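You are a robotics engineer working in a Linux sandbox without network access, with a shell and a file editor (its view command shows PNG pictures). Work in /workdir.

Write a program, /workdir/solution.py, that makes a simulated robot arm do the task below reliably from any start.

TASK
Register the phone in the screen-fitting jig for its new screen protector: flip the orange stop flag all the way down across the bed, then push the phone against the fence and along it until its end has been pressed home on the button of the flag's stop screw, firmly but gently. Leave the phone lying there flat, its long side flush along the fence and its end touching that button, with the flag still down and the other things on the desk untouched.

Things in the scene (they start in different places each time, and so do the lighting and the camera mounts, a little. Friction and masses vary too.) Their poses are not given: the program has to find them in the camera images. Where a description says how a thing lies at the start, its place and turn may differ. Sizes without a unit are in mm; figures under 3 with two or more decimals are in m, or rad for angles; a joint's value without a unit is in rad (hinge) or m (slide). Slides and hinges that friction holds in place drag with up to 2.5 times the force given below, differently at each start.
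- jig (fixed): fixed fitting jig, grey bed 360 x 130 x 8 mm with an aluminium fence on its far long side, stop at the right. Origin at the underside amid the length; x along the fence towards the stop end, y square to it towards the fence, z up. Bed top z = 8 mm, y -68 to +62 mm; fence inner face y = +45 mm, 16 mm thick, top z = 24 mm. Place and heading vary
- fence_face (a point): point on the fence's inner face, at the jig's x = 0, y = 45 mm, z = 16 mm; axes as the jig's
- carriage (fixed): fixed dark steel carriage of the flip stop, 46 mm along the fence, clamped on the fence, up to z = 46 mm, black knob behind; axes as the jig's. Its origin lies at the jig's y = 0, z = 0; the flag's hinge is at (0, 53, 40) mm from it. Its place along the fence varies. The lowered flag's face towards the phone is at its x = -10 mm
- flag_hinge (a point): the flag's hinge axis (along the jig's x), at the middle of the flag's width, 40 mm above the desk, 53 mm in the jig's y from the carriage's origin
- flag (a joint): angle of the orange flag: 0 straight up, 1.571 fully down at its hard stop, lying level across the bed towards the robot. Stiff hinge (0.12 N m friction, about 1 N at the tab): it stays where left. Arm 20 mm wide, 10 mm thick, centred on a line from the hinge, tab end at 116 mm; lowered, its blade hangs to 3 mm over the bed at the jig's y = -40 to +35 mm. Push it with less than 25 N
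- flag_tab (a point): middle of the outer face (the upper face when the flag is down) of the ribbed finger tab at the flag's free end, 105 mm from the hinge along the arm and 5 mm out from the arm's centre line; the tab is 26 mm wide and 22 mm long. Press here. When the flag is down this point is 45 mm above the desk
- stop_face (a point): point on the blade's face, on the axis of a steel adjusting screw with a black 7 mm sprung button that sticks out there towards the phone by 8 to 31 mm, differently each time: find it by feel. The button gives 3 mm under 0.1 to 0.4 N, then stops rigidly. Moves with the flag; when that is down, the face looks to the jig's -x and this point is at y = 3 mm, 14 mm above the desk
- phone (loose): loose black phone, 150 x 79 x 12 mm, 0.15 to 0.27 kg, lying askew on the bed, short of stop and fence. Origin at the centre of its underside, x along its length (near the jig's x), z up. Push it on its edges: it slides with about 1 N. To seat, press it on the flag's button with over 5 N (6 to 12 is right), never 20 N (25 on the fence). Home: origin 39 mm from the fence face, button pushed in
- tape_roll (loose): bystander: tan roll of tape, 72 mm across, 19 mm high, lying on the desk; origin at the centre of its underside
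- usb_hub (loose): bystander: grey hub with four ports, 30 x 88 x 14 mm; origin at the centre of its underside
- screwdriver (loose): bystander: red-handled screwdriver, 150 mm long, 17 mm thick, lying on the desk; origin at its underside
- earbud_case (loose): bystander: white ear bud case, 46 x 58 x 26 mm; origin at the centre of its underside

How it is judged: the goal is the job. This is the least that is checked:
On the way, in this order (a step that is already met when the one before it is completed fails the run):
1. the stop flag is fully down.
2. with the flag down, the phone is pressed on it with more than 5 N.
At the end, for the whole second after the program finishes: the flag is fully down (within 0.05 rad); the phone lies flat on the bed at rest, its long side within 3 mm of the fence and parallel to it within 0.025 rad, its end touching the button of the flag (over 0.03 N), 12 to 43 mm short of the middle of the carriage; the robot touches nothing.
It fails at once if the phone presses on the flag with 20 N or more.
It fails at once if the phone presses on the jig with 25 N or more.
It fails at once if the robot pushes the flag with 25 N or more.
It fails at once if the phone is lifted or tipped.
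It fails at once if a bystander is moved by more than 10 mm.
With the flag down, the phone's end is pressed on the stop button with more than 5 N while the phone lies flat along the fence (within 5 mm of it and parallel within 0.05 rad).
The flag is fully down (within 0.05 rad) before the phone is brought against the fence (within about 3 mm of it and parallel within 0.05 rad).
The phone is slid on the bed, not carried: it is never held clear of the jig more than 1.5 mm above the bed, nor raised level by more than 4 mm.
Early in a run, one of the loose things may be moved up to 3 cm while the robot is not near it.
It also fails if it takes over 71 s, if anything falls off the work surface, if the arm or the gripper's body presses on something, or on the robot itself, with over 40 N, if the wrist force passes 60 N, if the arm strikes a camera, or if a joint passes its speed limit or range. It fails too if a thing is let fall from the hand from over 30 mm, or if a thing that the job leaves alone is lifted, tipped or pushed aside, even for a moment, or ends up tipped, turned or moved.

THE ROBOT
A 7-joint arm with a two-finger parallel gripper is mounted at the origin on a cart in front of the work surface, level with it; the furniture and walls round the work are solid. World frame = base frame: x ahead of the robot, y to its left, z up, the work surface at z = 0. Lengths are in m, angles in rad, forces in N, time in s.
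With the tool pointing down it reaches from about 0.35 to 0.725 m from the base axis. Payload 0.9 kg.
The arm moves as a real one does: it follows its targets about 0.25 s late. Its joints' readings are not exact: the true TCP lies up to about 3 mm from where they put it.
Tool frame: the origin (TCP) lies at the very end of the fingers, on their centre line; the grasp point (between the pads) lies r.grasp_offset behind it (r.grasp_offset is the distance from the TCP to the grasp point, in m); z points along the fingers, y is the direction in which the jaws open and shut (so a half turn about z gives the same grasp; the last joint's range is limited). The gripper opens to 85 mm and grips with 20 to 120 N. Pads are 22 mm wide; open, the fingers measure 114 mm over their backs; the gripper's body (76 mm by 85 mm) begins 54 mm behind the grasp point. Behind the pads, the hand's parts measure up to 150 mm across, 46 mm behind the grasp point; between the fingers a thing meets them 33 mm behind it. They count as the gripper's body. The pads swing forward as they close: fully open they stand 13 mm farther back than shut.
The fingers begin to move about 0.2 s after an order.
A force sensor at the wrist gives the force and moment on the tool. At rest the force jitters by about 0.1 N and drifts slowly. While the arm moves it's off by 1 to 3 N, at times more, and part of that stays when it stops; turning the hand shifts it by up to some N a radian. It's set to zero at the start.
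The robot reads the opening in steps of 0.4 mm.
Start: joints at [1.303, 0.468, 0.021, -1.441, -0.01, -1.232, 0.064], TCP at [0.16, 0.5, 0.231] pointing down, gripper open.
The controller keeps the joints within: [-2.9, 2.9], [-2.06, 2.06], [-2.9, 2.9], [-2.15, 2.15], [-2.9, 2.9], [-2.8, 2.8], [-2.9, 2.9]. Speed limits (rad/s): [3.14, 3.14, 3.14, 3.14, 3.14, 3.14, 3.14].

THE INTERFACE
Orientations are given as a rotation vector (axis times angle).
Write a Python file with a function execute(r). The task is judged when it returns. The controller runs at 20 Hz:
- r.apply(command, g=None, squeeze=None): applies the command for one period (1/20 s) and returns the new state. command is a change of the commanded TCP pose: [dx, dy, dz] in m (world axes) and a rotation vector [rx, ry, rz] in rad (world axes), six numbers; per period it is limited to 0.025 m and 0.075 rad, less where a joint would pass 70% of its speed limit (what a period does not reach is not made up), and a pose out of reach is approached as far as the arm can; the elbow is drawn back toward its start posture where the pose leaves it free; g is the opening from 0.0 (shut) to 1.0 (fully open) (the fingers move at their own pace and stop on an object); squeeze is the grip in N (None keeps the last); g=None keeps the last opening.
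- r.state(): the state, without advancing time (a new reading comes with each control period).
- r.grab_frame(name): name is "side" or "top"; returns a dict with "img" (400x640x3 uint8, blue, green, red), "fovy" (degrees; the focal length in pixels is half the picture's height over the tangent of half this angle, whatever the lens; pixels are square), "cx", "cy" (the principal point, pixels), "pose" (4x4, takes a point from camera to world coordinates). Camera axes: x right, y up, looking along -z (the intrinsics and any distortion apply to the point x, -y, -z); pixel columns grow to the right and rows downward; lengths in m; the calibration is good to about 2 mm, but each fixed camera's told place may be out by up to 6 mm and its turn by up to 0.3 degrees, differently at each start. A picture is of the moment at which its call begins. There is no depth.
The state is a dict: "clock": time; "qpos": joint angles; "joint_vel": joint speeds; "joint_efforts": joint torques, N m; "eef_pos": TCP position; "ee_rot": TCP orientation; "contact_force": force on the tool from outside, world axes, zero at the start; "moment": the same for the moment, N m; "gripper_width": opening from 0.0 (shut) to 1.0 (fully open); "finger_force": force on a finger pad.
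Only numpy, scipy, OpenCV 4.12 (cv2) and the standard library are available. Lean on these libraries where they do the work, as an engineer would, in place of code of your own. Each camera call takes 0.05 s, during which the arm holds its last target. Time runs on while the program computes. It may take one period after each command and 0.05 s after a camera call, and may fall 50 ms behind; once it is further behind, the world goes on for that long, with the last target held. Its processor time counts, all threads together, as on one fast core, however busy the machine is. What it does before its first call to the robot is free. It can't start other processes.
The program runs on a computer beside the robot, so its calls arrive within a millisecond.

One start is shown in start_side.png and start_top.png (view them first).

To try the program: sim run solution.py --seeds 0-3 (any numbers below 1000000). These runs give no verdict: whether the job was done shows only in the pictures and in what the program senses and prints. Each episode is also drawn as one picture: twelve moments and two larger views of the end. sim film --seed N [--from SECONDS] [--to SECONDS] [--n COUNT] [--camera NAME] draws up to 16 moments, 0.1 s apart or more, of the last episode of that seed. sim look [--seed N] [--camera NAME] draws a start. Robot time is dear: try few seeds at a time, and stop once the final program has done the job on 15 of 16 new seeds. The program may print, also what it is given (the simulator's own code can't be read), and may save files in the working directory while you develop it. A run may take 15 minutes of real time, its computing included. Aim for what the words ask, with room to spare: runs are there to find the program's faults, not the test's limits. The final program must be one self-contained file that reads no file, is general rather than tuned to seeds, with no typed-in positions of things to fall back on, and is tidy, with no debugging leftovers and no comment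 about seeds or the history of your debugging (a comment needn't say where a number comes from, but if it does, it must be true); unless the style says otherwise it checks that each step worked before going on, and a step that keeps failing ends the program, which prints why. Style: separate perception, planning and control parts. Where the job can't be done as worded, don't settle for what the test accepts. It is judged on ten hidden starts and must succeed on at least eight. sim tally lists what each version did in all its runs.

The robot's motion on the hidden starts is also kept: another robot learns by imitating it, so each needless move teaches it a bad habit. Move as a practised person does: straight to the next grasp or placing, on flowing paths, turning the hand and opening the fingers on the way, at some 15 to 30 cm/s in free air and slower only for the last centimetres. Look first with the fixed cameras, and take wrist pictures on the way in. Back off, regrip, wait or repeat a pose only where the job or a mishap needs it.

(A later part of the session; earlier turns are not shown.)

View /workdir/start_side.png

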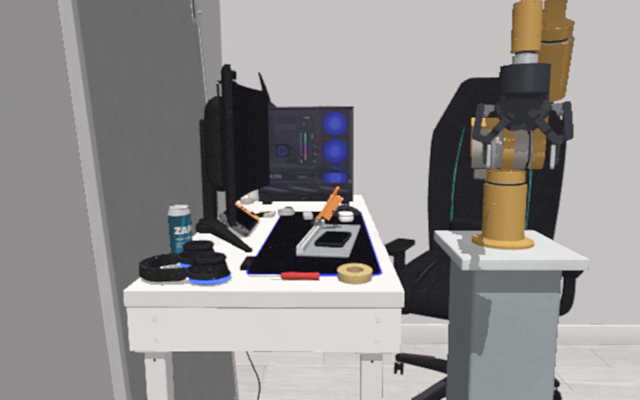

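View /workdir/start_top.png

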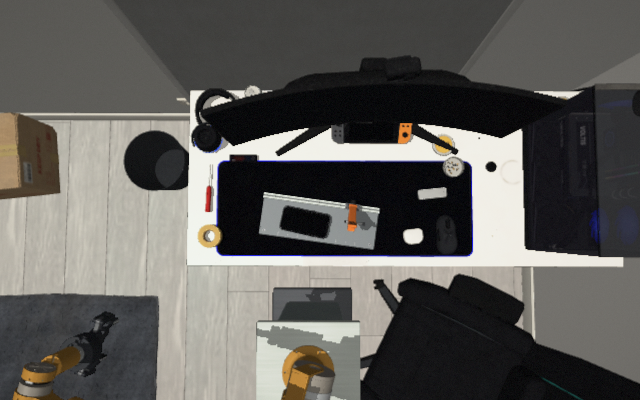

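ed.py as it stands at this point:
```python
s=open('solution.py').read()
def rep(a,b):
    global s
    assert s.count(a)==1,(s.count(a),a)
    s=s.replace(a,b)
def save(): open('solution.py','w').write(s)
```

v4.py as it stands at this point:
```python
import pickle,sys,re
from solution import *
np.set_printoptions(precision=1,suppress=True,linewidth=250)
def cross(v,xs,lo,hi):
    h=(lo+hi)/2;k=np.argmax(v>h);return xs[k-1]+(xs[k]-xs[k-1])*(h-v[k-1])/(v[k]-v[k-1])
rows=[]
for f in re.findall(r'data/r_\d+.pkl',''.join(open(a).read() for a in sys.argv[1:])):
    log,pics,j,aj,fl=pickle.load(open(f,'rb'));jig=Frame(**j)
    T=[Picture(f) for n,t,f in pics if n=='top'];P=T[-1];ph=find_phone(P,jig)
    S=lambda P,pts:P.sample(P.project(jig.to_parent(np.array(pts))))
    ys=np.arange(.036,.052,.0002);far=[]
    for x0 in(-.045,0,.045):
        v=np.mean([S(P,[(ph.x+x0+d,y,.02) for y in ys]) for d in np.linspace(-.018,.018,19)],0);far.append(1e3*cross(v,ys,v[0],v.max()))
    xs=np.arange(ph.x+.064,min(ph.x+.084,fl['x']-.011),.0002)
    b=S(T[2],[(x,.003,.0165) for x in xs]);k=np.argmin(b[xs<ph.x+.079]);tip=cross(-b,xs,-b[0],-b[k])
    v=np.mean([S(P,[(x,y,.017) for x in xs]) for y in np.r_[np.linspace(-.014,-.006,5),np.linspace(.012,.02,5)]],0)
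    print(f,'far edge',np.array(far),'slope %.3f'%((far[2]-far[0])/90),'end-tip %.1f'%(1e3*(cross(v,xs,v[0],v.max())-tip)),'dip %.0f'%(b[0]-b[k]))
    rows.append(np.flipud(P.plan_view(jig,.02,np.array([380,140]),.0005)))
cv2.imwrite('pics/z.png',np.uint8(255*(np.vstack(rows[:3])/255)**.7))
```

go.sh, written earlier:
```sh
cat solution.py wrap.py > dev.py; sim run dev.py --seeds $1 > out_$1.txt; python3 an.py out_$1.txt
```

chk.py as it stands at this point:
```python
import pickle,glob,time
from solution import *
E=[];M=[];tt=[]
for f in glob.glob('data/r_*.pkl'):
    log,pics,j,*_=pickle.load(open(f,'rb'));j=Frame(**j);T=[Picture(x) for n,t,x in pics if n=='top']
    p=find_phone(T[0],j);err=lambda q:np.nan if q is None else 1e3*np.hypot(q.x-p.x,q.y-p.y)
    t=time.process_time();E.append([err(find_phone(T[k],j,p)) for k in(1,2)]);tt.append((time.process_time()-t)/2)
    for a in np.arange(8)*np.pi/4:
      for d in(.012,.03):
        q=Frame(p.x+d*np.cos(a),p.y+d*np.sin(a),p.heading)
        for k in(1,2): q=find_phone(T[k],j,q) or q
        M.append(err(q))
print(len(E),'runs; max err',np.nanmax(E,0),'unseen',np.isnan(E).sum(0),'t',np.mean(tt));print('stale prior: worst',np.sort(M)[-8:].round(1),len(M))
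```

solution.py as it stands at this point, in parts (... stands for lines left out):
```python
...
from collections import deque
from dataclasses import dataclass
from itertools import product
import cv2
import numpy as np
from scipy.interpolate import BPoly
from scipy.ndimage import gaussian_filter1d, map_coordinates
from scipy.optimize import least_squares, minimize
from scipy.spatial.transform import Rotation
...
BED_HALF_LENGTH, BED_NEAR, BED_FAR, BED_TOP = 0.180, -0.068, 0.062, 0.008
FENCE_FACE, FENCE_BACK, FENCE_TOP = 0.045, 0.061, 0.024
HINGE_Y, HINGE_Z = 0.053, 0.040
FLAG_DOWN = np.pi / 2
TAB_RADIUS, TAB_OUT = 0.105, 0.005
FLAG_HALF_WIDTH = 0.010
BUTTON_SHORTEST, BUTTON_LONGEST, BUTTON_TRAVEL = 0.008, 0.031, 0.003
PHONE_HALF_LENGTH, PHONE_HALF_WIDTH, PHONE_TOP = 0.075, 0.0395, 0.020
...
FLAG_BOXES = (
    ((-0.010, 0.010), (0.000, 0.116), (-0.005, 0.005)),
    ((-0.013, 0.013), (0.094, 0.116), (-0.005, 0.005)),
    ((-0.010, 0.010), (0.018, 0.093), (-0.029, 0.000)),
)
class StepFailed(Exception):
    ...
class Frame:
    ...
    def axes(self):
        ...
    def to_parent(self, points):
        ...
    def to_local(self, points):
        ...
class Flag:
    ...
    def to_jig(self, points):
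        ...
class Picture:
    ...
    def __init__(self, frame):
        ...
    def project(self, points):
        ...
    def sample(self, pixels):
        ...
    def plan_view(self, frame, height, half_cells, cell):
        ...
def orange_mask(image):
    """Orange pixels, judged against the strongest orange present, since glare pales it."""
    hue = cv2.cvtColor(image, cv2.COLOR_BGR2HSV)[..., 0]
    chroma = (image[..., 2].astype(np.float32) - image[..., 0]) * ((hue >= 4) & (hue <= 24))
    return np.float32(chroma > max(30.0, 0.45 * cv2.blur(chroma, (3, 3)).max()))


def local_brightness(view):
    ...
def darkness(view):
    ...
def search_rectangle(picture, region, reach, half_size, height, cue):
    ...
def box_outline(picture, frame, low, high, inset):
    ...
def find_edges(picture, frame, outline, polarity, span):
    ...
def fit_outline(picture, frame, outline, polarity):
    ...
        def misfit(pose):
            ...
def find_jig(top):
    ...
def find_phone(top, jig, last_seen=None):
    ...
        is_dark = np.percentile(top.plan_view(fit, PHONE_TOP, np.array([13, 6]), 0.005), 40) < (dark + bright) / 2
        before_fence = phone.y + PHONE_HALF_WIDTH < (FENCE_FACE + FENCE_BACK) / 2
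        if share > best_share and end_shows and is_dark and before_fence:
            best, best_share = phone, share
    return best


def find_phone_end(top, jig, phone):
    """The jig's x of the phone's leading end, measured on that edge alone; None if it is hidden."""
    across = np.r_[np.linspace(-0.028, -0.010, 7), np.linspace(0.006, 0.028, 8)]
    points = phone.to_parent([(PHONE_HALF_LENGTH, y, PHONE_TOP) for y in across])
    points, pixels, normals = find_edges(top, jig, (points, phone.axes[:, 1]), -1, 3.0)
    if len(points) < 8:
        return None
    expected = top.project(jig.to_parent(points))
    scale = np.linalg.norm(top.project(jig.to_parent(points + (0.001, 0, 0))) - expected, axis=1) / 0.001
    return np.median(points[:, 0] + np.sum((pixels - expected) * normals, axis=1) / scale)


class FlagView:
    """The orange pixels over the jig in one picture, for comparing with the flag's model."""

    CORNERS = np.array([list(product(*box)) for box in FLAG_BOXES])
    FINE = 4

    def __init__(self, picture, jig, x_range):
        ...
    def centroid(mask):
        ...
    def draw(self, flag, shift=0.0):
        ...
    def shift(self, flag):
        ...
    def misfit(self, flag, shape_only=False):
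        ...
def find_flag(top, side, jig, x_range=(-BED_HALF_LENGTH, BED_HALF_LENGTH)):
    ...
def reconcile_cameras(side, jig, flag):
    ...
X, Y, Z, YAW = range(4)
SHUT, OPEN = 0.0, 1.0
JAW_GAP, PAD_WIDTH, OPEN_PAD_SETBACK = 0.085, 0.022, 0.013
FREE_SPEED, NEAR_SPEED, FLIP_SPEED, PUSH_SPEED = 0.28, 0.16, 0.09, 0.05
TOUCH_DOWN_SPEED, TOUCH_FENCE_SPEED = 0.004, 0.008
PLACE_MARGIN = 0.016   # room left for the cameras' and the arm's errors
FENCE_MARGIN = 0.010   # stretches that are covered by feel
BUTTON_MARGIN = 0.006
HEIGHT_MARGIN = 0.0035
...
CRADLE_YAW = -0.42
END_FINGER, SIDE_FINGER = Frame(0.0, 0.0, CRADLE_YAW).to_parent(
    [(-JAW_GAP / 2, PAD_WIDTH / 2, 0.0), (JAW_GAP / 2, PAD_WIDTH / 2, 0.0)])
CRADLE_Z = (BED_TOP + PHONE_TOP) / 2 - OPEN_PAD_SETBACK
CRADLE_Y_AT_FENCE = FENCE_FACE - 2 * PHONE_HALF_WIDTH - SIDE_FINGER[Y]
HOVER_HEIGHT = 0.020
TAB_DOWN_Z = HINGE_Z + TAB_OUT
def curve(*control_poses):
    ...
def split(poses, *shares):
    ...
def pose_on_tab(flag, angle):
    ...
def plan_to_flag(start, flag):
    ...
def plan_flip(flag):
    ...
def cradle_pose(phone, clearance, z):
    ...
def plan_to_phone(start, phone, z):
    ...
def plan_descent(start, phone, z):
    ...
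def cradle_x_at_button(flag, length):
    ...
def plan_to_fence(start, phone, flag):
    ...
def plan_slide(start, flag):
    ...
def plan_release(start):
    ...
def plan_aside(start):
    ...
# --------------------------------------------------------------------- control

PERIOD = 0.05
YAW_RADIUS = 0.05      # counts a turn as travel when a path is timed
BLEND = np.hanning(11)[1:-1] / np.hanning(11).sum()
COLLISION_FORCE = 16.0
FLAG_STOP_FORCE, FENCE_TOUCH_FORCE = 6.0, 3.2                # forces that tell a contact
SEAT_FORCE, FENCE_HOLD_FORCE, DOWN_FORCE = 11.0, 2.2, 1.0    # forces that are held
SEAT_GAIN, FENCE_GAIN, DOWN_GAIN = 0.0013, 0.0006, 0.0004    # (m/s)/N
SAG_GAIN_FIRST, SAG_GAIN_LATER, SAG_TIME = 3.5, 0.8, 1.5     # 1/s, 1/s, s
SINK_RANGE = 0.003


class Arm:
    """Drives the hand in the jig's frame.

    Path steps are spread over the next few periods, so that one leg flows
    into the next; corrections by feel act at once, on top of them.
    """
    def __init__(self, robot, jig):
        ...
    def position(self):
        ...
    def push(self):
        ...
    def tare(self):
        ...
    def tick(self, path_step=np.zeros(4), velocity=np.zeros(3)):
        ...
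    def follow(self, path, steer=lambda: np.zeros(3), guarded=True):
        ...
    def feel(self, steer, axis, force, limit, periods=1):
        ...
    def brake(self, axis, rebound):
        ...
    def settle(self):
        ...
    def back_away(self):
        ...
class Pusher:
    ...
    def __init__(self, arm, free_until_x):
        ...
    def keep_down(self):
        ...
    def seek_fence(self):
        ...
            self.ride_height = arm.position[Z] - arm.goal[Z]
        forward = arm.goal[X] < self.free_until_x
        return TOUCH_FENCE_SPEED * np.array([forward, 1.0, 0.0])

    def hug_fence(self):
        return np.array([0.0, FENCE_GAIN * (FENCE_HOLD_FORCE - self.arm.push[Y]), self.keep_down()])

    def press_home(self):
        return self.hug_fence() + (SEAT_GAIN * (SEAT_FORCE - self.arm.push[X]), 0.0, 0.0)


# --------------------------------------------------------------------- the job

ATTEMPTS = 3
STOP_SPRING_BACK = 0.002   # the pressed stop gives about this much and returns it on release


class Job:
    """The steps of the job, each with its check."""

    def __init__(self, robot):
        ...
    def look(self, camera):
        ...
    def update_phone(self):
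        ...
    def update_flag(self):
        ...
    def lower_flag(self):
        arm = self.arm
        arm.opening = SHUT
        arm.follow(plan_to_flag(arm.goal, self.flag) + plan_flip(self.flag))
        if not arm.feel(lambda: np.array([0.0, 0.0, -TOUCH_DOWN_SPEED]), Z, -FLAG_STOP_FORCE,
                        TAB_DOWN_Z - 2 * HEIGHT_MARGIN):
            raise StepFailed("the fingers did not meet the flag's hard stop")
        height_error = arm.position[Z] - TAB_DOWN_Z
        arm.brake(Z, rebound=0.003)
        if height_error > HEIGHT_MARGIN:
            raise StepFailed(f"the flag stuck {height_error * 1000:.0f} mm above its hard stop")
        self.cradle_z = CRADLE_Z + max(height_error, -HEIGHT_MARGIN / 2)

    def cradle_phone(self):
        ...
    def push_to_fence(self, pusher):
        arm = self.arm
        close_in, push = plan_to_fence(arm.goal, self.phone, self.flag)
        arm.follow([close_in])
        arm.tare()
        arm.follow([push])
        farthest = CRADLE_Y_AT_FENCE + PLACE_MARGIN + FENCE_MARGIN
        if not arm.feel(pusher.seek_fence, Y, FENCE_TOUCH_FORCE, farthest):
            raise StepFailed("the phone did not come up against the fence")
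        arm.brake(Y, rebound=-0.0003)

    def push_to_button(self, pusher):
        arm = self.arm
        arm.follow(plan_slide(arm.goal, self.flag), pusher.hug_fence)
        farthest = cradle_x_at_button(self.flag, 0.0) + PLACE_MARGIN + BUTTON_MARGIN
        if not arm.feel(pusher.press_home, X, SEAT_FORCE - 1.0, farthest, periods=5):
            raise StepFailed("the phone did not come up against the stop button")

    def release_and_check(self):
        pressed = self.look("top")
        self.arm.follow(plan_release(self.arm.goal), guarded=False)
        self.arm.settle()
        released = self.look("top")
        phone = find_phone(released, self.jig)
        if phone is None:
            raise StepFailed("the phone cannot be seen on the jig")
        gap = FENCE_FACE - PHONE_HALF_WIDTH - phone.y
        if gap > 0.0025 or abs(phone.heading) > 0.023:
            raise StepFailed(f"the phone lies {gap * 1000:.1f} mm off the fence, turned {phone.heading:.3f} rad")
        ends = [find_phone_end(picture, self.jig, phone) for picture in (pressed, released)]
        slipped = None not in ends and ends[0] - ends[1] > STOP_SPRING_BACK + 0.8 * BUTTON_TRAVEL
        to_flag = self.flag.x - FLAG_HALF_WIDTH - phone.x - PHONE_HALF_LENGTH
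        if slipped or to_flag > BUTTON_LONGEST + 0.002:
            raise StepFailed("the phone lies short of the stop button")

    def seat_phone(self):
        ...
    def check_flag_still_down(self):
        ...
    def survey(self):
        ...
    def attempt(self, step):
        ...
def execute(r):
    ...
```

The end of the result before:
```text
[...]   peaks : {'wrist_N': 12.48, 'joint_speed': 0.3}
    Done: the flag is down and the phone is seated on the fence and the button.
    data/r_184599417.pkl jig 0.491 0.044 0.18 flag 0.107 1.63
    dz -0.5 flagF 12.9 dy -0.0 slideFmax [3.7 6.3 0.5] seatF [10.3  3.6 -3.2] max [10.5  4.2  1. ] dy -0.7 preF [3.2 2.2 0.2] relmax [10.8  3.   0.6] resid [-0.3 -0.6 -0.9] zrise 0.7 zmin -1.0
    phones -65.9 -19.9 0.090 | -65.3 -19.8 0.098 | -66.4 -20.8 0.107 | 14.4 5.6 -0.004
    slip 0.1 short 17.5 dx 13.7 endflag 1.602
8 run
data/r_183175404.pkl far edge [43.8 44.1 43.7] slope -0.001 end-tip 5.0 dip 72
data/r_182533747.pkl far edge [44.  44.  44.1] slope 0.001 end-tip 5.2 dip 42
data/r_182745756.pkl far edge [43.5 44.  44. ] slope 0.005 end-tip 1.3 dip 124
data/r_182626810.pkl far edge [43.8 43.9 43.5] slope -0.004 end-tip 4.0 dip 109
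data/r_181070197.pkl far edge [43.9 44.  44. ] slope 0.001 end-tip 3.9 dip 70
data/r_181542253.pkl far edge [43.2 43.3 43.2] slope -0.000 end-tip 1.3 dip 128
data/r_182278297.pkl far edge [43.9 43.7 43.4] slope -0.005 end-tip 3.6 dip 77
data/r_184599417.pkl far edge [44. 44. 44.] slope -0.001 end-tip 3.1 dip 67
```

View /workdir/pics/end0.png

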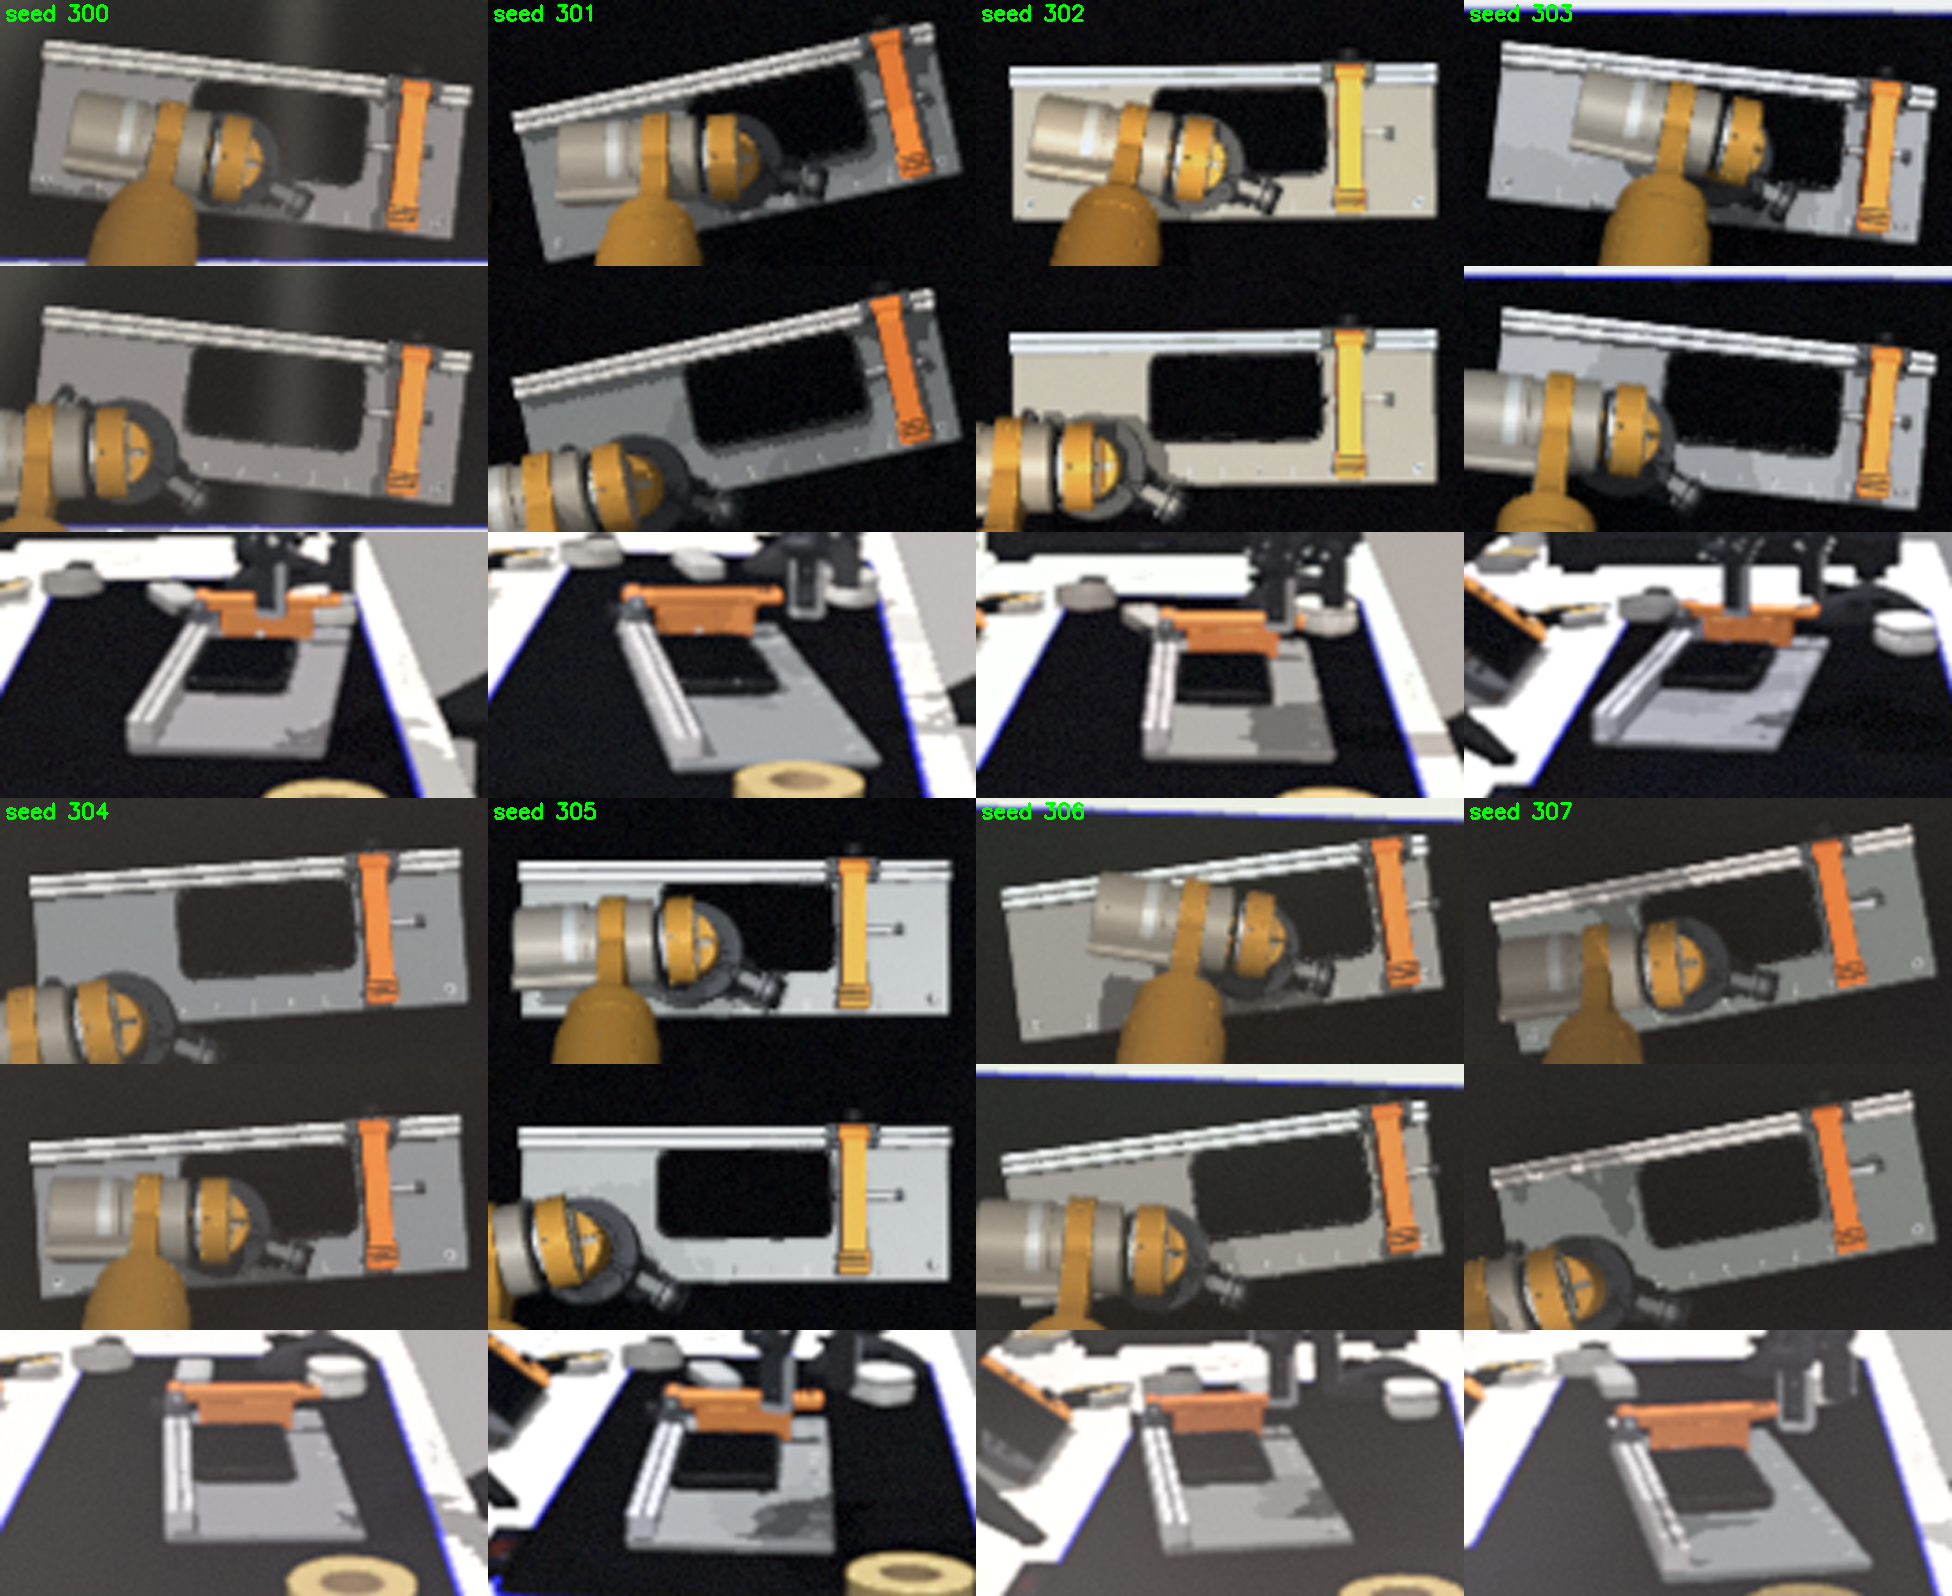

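```bash
cd /workdir; python3 - <<'E'
import ed
from ed import rep,save
rep("(hue <= 24)","(hue <= 32)")
rep('''"""Orange pixels, judged against the strongest orange present, since glare pales it."""''','''"""Orange pixels (yellow if overexposed), judged against the strongest, since glare pales them."""''')
i=ed.s.index("def find_phone_end");j=ed.s.index("class FlagView")
ed.s=ed.s[:i]+'''def find_phone_end(top, jig, phone):
    """The jig's x at which the phone's black ends on either side of the button; None if hidden."""
    along = PHONE_HALF_LENGTH + np.arange(-0.018, 0.010, 0.0002)
    across = np.r_[np.linspace(-0.026, -0.010, 9), np.linspace(0.006, 0.026, 11)]
    points = phone.to_parent([[(x, y, PHONE_TOP) for x in along] for y in across])
    profile = np.median(top.sample(top.project(jig.to_parent(points))), axis=0)
    lighter = profile > profile.min() + 18
    if lighter[0] or not lighter.any():
        return None
    return phone.x + along[lighter.argmax()]


'''+ed.s[j:]
i=ed.s.index("    def feel(");j=ed.s.index("    def brake")
ed.s=ed.s[:i]+'''    def feel(self, steer, reached, axis, limit, periods=1):
        """Move at steer's velocity until reached() has held for some periods; give up at a limit."""
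        sign, held = np.sign(limit - self.position[axis]), 0
        deadline = self.state["clock"] + 10.0
        while sign * (limit - self.position[axis]) > 0 and self.state["clock"] < deadline:
            self.tick(velocity=steer())
            held = held + 1 if reached() else 0
            if held >= periods:
                return True
        return False

'''+ed.s[j:]
rep('''-TOUCH_DOWN_SPEED]), Z, -FLAG_STOP_FORCE,
                        TAB_DOWN_Z''','''-TOUCH_DOWN_SPEED]), lambda: -arm.push[Z] > FLAG_STOP_FORCE,
                        Z, TAB_DOWN_Z''')
rep("pusher.seek_fence, Y, FENCE_TOUCH_FORCE, farthest","pusher.seek_fence, lambda: arm.push[Y] > FENCE_TOUCH_FORCE, Y, farthest")
rep("pusher.press_home, X, SEAT_FORCE - 1.0, farthest","pusher.press_home, lambda: pusher.button_force > SEAT_FORCE - 1.0, X, farthest")
rep('''    def press_home(self):
        return self.hug_fence() + (SEAT_GAIN * (SEAT_FORCE - self.arm.push[X]), 0.0, 0.0)''','''    @property
    def button_force(self):
        """The push along the fence, less the friction that comes of bearing down."""
        return self.arm.push[X] - BED_FRICTION * np.clip(-self.arm.push[Z], 0.0, 8.0)

    def press_home(self):
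        return self.hug_fence() + (SEAT_GAIN * (SEAT_FORCE - self.button_force), 0.0, 0.0)''')
rep("11.0, 2.2, 1.0 ","10.5, 2.2, 1.0 ")
rep("SINK_RANGE = 0.003\n","SINK_RANGE = 0.003\nBED_FRICTION = 0.3\n")
save()
E
cat > chk2.py <<'E'
import pickle,glob
from solution import *
np.set_printoptions(precision=3,suppress=True,linewidth=200)
R=[]
for f in glob.glob('data/r_*.pkl'):
    log,pics,j,*_=pickle.load(open(f,'rb'));T=[(t,Picture(x)) for n,t,x in pics if n=='top'];j0=Frame(**j);j=find_jig(T[0][1])
    fl=find_flag(T[0][1],Picture(pics[1][2]),j)
    t0=[l[3]['clock'] for l in log if l[0].startswith('release')][0];k=sum(t<t0 for t,_ in T)
    a,b=T[k-1][1],T[k][1];p=find_phone(b,j);e=[find_phone_end(x,j,p) for x in(a,b)]
    try: g=find_flag(b,Picture(pics[-1][2]),j,(fl.x-.025,fl.x+.025))
    except StepFailed as x: print(f,x);g=fl
    R.append([np.nan if None in e else (e[0]-e[1])*1e3,(.0055-p.y)*1e3,p.heading,(fl.x-.085-p.x)*1e3,g.angle,(g.x-fl.x)*1e3,fl.angle,FlagView(T[0][1],j,(-.18,.18)).misfit(fl)])
R=np.array(R);print(len(R),'slip gap head toflag endangle dxflag angle0 misfit');print(np.nanmin(R,0));print(np.nanmax(R,0));print(np.sort(R[:,0]))
E
python3 chk2.py
```

```text
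40 slip gap head toflag endangle dxflag angle0 misfit
[ 0.8   -0.568 -0.015  3.664  1.561 -0.65   0.312  0.148]
[ 4.4    1.129  0.01  26.13   1.669  1.849  0.778  0.381]
[0.8 1.4 1.6 1.6 1.6 1.6 1.8 1.8 1.8 1.8 2.  2.2 2.2 2.2 2.2 2.2 2.2 2.4 2.4 2.4 2.4 2.4 2.4 2.4 2.4 2.6 2.6 2.6 2.6 2.6 2.8 2.8 2.8 3.  3.  3.2 3.4 3.6 4.  4.4]
```

```bash
cd /workdir; cat >> chk2.py <<'E'
np.set_printoptions(precision=0)
for i in np.argsort(-R[:,0])[:4]:
    f=glob.glob('data/r_*.pkl')[i];log,pics,j,*_=pickle.load(open(f,'rb'));T=[(t,Picture(x)) for n,t,x in pics if n=='top'];j=Frame(**j)
    t0=[l[3]['clock'] for l in log if l[0].startswith('release')][0];k=sum(t<t0 for t,_ in T);p=find_phone(T[k][1],j)
    xs=p.x+np.arange(.064,.085,.001);print(f,'%.1f'%R[i,0],'heading %.3f'%(j.heading+np.pi/2))
    for n,P,ys in(('free button',T[2][1],[.003]),('pressed    ',T[k-1][1],np.linspace(-.02,.03,20)),('released   ',T[k][1],np.linspace(-.02,.03,20)),('rel. axis  ',T[k][1],[.003])):
        print(' ',n,np.mean([P.sample(P.project(j.to_parent([(x,y,.017) for x in xs]))) for y in ys],0).astype(int))
E
python3 chk2.py | tail -20
```

```text
data/r_183816590.pkl 4.4 heading -0.180
  free button [108 106 104 101  90  78  66  56  47  38  47  64  81  91  95  98 100 100 100 101  99  97]
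  pressed     [ 4  4  4  4  4  5  6  9 14 20 28 37 47 56 62 65 70 74 78 80 81 81]
  released    [  5   5   6   8  12  17  24  29  34  41  51  61  70  79  88  97 103 106 107 108 108 107]
  rel. axis   [  3   7  11  15  16  18  19  21  23  26  47  76 103 121 131 140 143 137 133 128 123 119]
data/r_185173320.pkl 4.0 heading 0.043
  free button [154 155 155 155 155 155 155 136 115  93  79  67  55  59  73  88  91  82  72  75 103 131]
  pressed     [  8   8   8   8   8   9   9  10  12  14  18  24  29  40  54  67  71  67  63  71  99 129]
  released    [  7   7   7   8   9  10  12  20  32  44  55  63  70  76  80  83  80  74  67  72 100 129]
  rel. axis   [  9   9  10  10  11  12  13  22  33  43  47  49  50  57  68  79  81  74  67  72 101 131]
data/r_182745756.pkl 3.6 heading 0.032
  free button [193 193 193 193 193 177 155 133 113  94  76  86 124 162 188 193 198 195 168 141 123 146]
  pressed     [  8   8   9   9  10  11  12  13  20  31  41  64 101 137 162 165 168 164 145 125 114 139]
  released    [  8   8   9   9  10  22  39  56  79 106 132 152 164 176 182 180 178 170 149 128 117 141]
  rel. axis   [ 13  15  13  12  10  16  25  34  41  47  52  70 100 130 153 168 182 186 163 139 123 147]
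data/r_180850284.pkl 3.4 heading -0.072
  free button [163 163 163 160 143 125 107  97  86  76  97 119 141 152 161 171 172 173 173 155 134 114]
  pressed     [  6   6   6   7   8   9  10  12  19  29  43  65  96 121 138 144 151 151 143 128 118 122]
  released    [  7   8   9  10  11  16  24  34  48  67  93 119 137 149 154 156 159 155 145 129 119 122]
  rel. axis   [  6   9  12  15  16  17  18  20  22  25  62 100 137 142 145 147 153 159 165 150 131 114]
```

```bash
cd /workdir; cat >> chk2.py <<'E'
A=[]
for f in glob.glob('data/r_*.pkl'):
    log,pics,j,*_=pickle.load(open(f,'rb'));d=np.diff(Picture(pics[0][2]).project(Frame(**j).to_parent([(.08,-.03,.02),(.08,.03,.02)])),axis=0)[0];A.append(abs(d[0]/d[1]))
A=np.array(A)
for n,m in(('edge along pixel grid',A<.06),('slanted',A>=.06)): print(n,m.sum(),'mean %.2f sd %.2f'%(R[m,0].mean(),R[m,0].std()),sorted(R[m,0].round(1).tolist()))
E
python3 chk2.py | tail -2; python3 an.py d data/r_185173320.pkl 16.4 17.7 1
```

```text
edge along pixel grid 10 mean 2.42 sd 0.87 [0.8, 1.8, 1.8, 2.0, 2.4, 2.4, 2.6, 2.8, 3.6, 4.0]
slanted 30 mean 2.40 sd 0.62 [1.4, 1.6, 1.6, 1.6, 1.6, 1.8, 1.8, 2.2, 2.2, 2.2, 2.2, 2.2, 2.2, 2.4, 2.4, 2.4, 2.4, 2.4, 2.4, 2.6, 2.6, 2.6, 2.6, 2.8, 2.8, 3.0, 3.0, 3.2, 3.4, 4.4]
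16.43 d_check.follow [-50.6 -32.1  13.5] [-20.6  -9.5  23.3] [-0.6  0.7 -0.1] 1.00
16.48 d_check.follow [-55.2 -33.8  18.1] [-19.9 -10.1  25.1] [ 1.5  0.3 -0.8] 1.00
16.53 d_check.settle [-59.7 -35.6  23.2] [-19.  -10.5  26.3] [ 0.5 -0.4 -0.5] 1.00
16.58 d_check.settle [-64.  -37.5  28.7] [-18.  -10.7  26.7] [ 0.8  0.7 -0.5] 1.00
16.63 d_check.settle [-68.1 -39.5  34.4] [-16.6 -10.6  26.1] [-0.3 -0.6 -1.2] 1.00
16.68 d_check.settle [-72.  -41.6  40.2] [-14.8  -9.9  24.3] [-0.1  0.3 -0. ] 1.00
16.73 d_check.settle [-75.6 -43.6  45.8] [-12.5  -8.9  21.3] [0.  0.1 0.2] 1.00
16.78 d_check.settle [-78.9 -45.4  51.1] [-10.   -7.5  17.4] [ 0.1  0.7 -1.1] 1.00
16.83 d_check.settle [-81.7 -47.1  55.7] [-7.4 -6.1 13.4] [ 0.3 -0.6  0.2] 1.00
16.88 d_check.settle [-84.1 -48.5  59.5] [-5.2 -4.7  9.7] [-0.1 -0.5  0.4] 1.00
16.93 d_check.settle [-85.9 -49.7  62.4] [-3.4 -3.5  6.8] [ 0.  -0.  -0.6] 1.00
16.98 d_check.settle [-87.2 -50.6  64.6] [-2.  -2.6  4.7] [ 0.5  0.7 -1.1] 1.00
17.03 d_check.settle [-88.  -51.3  66.1] [-1.3 -1.9  3.1] [ 0.4  0.2 -0.6] 1.00
```

```bash
cd /workdir; sed -i 's/STOP_SPRING_BACK = 0.002 /STOP_SPRING_BACK = 0.0024 /; s/0.8 \* BUTTON_TRAVEL/0.9 * BUTTON_TRAVEL/' solution.py; md5sum solution.py; sh go.sh 400-407; python3 v4.py out_400-407.txt
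```

View /workdir/pics/end0.png

```text
d81203e1d2a603b0b9b955cda7107af0  solution.py
seed 400: ran (18.63 s, 0.13 s of it while the program computed)
  peaks : {'wrist_N': 13.01, 'joint_speed': 0.29}
    Done: the flag is down and the phone is seated on the fence and the button.
    data/r_185611812.pkl jig 0.525 -0.050 -0.05 flag 0.113 1.59
    dz -0.5 flagF 14.5 dy 2.8 slideFmax [ 3.7  6.5 -3.1] seatF [11.   3.2 -2. ] max [11.2  5.4  0.9] dy 2.2 preF [ 0.7  1.5 -1. ] relmax [11.2  2.6  0.7] resid [ 0.3  0.1 -0.1] zrise 1.1 zmin -0.3
    phones -45.9 -12.8 -0.094 | -44.9 -12.4 -0.096 | -46.8 -13.8 -0.098 | 21.1 5.8 -0.001
    slip 1.4 short 16.7 dx 3.3 endflag 1.580
seed 401: ran (18.48 s, 0.08 s of it while the program computed)
  peaks : {'wrist_N': 16.57, 'joint_speed': 0.29}
    Done: the flag is down and the phone is seated on the fence and the button.
    data/r_182866419.pkl jig 0.490 -0.003 0.16 flag 0.141 1.60
    dz -0.5 flagF 11.9 dy 5.8 slideFmax [2.9 5.8 0.9] seatF [12.6  2.9 -9.4] max [13.1  5.1  1.2] dy 4.6 preF [ 1.7  4.4 -2.5] relmax [13.3  5.8 -3.2] resid [-0.6  0.1 -0.7] zrise 1.1 zmin -0.4
    phones -70.2 -5.3 0.054 | -70.2 -5.3 0.054 | -69.8 -5.7 0.069 | 31.5 5.4 -0.003
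    slip 2.4 short 35.0 dx 6.9 endflag 1.594
seed 402: ran (18.74 s, 0.09 s of it while the program computed)
  peaks : {'wrist_N': 11.49, 'joint_speed': 0.3}
    Done: the flag is down and the phone is seated on the fence and the button.
    data/r_184844418.pkl jig 0.447 0.066 -0.09 flag 0.139 1.62
    dz -0.3 flagF 9.2 dy 8.6 slideFmax [2.1 7.2 1.9] seatF [10.3  3.4 -0.6] max [10.4  3.7  0.6] dy 8.0 preF [ 1.5  2.8 -1.4] relmax [11.   3.9  1.6] resid [-0.4  0.  -0.8] zrise 0.5 zmin 0.4
    phones -60.7 -12.6 0.049 | -61.1 -12.6 0.049 | -61.5 -13.3 0.064 | 31.7 5.6 -0.005
    slip 3.2 short 32.1 dx 9.8 endflag 1.616
seed 403: ran (17.8 s, 0.15 s of it while the program computed)
  peaks : {'wrist_N': 12.91, 'joint_speed': 0.28}
    Done: the flag is down and the phone is seated on the fence and the button.
    data/r_181825041.pkl jig 0.521 0.065 0.17 flag 0.126 1.60
    dz -0.5 flagF 12.4 dy 2.9 slideFmax [ 3.9  6.4 -2.9] seatF [11.8  2.8 -5.4] max [12.   3.2  1.5] dy 2.7 preF [0.7 0.4 0.1] relmax [12.1  4.5  0.2] resid [ 0.1 -0.4  0.5] zrise 1.1 zmin -0.1
    phones -73.8 -17.8 -0.028 | -73.7 -17.7 -0.030 | -74.5 -18.2 -0.018 | 19.3 5.0 -0.004
    slip 1.4 short 31.4 dx 0.4 endflag 1.594
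seed 404: ran (18.42 s, 0.12 s of it while the program computed)
  peaks : {'wrist_N': 11.48, 'joint_speed': 0.3}
    Done: the flag is down and the phone is seated on the fence and the button.
    data/r_183075006.pkl jig 0.451 0.029 0.03 flag 0.115 1.59
    dz -0.3 flagF 8.5 dy 6.1 slideFmax [1.8 6.1 1.7] seatF [10.3  3.  -0.9] max [10.5  3.4  0.9] dy 5.4 preF [3.3 2.4 0.7] relmax [11.   3.   1.7] resid [ 0.6 -1.1 -0.4] zrise 0.5 zmin 0.4
    phones -70.8 -18.8 0.091 | -70.0 -18.8 0.057 | -71.1 -19.4 0.095 | 12.7 5.2 -0.013
    slip 1.8 short 27.2 dx 9.0 endflag 1.593
seed 405: ran (18.44 s, 0.09 s of it while the program computed)
  peaks : {'wrist_N': 13.06, 'joint_speed': 0.25}
    Done: the flag is down and the phone is seated on the fence and the button.
    data/r_179787194.pkl jig 0.558 -0.058 0.17 flag 0.126 1.57
    dz -0.7 flagF 11.9 dy 4.1 slideFmax [3.2 5.4 0.8] seatF [11.2  2.8 -4. ] max [11.4  3.7  1.4] dy 3.3 preF [ 0.9  1.9 -1.4] relmax [11.9  4.7 -1.5] resid [-0.7  0.4 -0.6] zrise 2.0 zmin -0.1
    phones -71.7 -20.5 0.057 | -71.3 -21.2 0.081 | -73.2 -21.6 0.069 | 26.5 5.6 0.001
    slip 1.8 short 24.0 dx -2.9 endflag 1.620
seed 406: ran (18.71 s, 0.11 s of it while the program computed)
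  peaks : {'wrist_N': 13.53, 'joint_speed': 0.26}
    Done: the flag is down and the phone is seated on the fence and the button.
    data/r_185060671.pkl jig 0.546 -0.096 -0.00 flag 0.145 1.56
    dz -0.6 flagF 8.1 dy 0.8 slideFmax [2.7 6.8 1.4] seatF [11.3  2.6 -4.5] max [11.5  4.7  1.4] dy -0.4 preF [0.2 1.5 0.9] relmax [12.1  5.2 -1. ] resid [-0.9  0.4  0.8] zrise 1.6 zmin -0.5
    phones -51.7 -15.7 -0.042 | -51.7 -15.6 -0.042 | -53.0 -17.1 -0.062 | 44.7 4.6 -0.006
    slip 0.8 short 24.9 dx 5.9 endflag 1.585
seed 407: ran (16.78 s, 0.13 s of it while the program computed)
  peaks : {'wrist_N': 13.22, 'joint_speed': 0.29}
    Done: the flag is down and the phone is seated on the fence and the button.
    data/r_177741472.pkl jig 0.495 -0.074 -0.00 flag 0.100 1.62
    dz -0.5 flagF 9.2 dy -2.0 slideFmax [3.1 6.7 0.6] seatF [10.5  3.1 -1.8] max [10.6  3.6  1.4] dy -2.7 preF [2.3 2.2 0.5] relmax [11.4  2.9  0.4] resid [-0.1  0.4  0.2] zrise 0.7 zmin -0.9
    phones -67.9 -15.8 0.089 | -67.6 -15.8 0.088 | -69.0 -16.2 0.096 | -4.2 5.2 0.002
    slip 2.4 short 29.2 dx 3.3 endflag 1.617
8 run
data/r_185611812.pkl far edge [44.2 44.1 44.5] slope 0.003 end-tip 2.9 dip 62
data/r_182866419.pkl far edge [44.1 44.1 44. ] slope -0.001 end-tip 4.6 dip 49
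data/r_184844418.pkl far edge [43.8 43.9 43.8] slope 0.000 end-tip 5.2 dip 70
data/r_181825041.pkl far edge [43.8 43.8 43.7] slope -0.002 end-tip 4.0 dip 87
data/r_183075006.pkl far edge [43.8 44.3 43.7] slope -0.001 end-tip 3.5 dip 93
data/r_179787194.pkl far edge [44.1 44.1 44.1] slope 0.000 end-tip 3.5 dip 96
data/r_185060671.pkl far edge [43.9 43.9 43.7] slope -0.002 end-tip 4.8 dip 89
data/r_177741472.pkl far edge [43.5 44.6 44.5] slope 0.012 end-tip 2.6 dip 86
```

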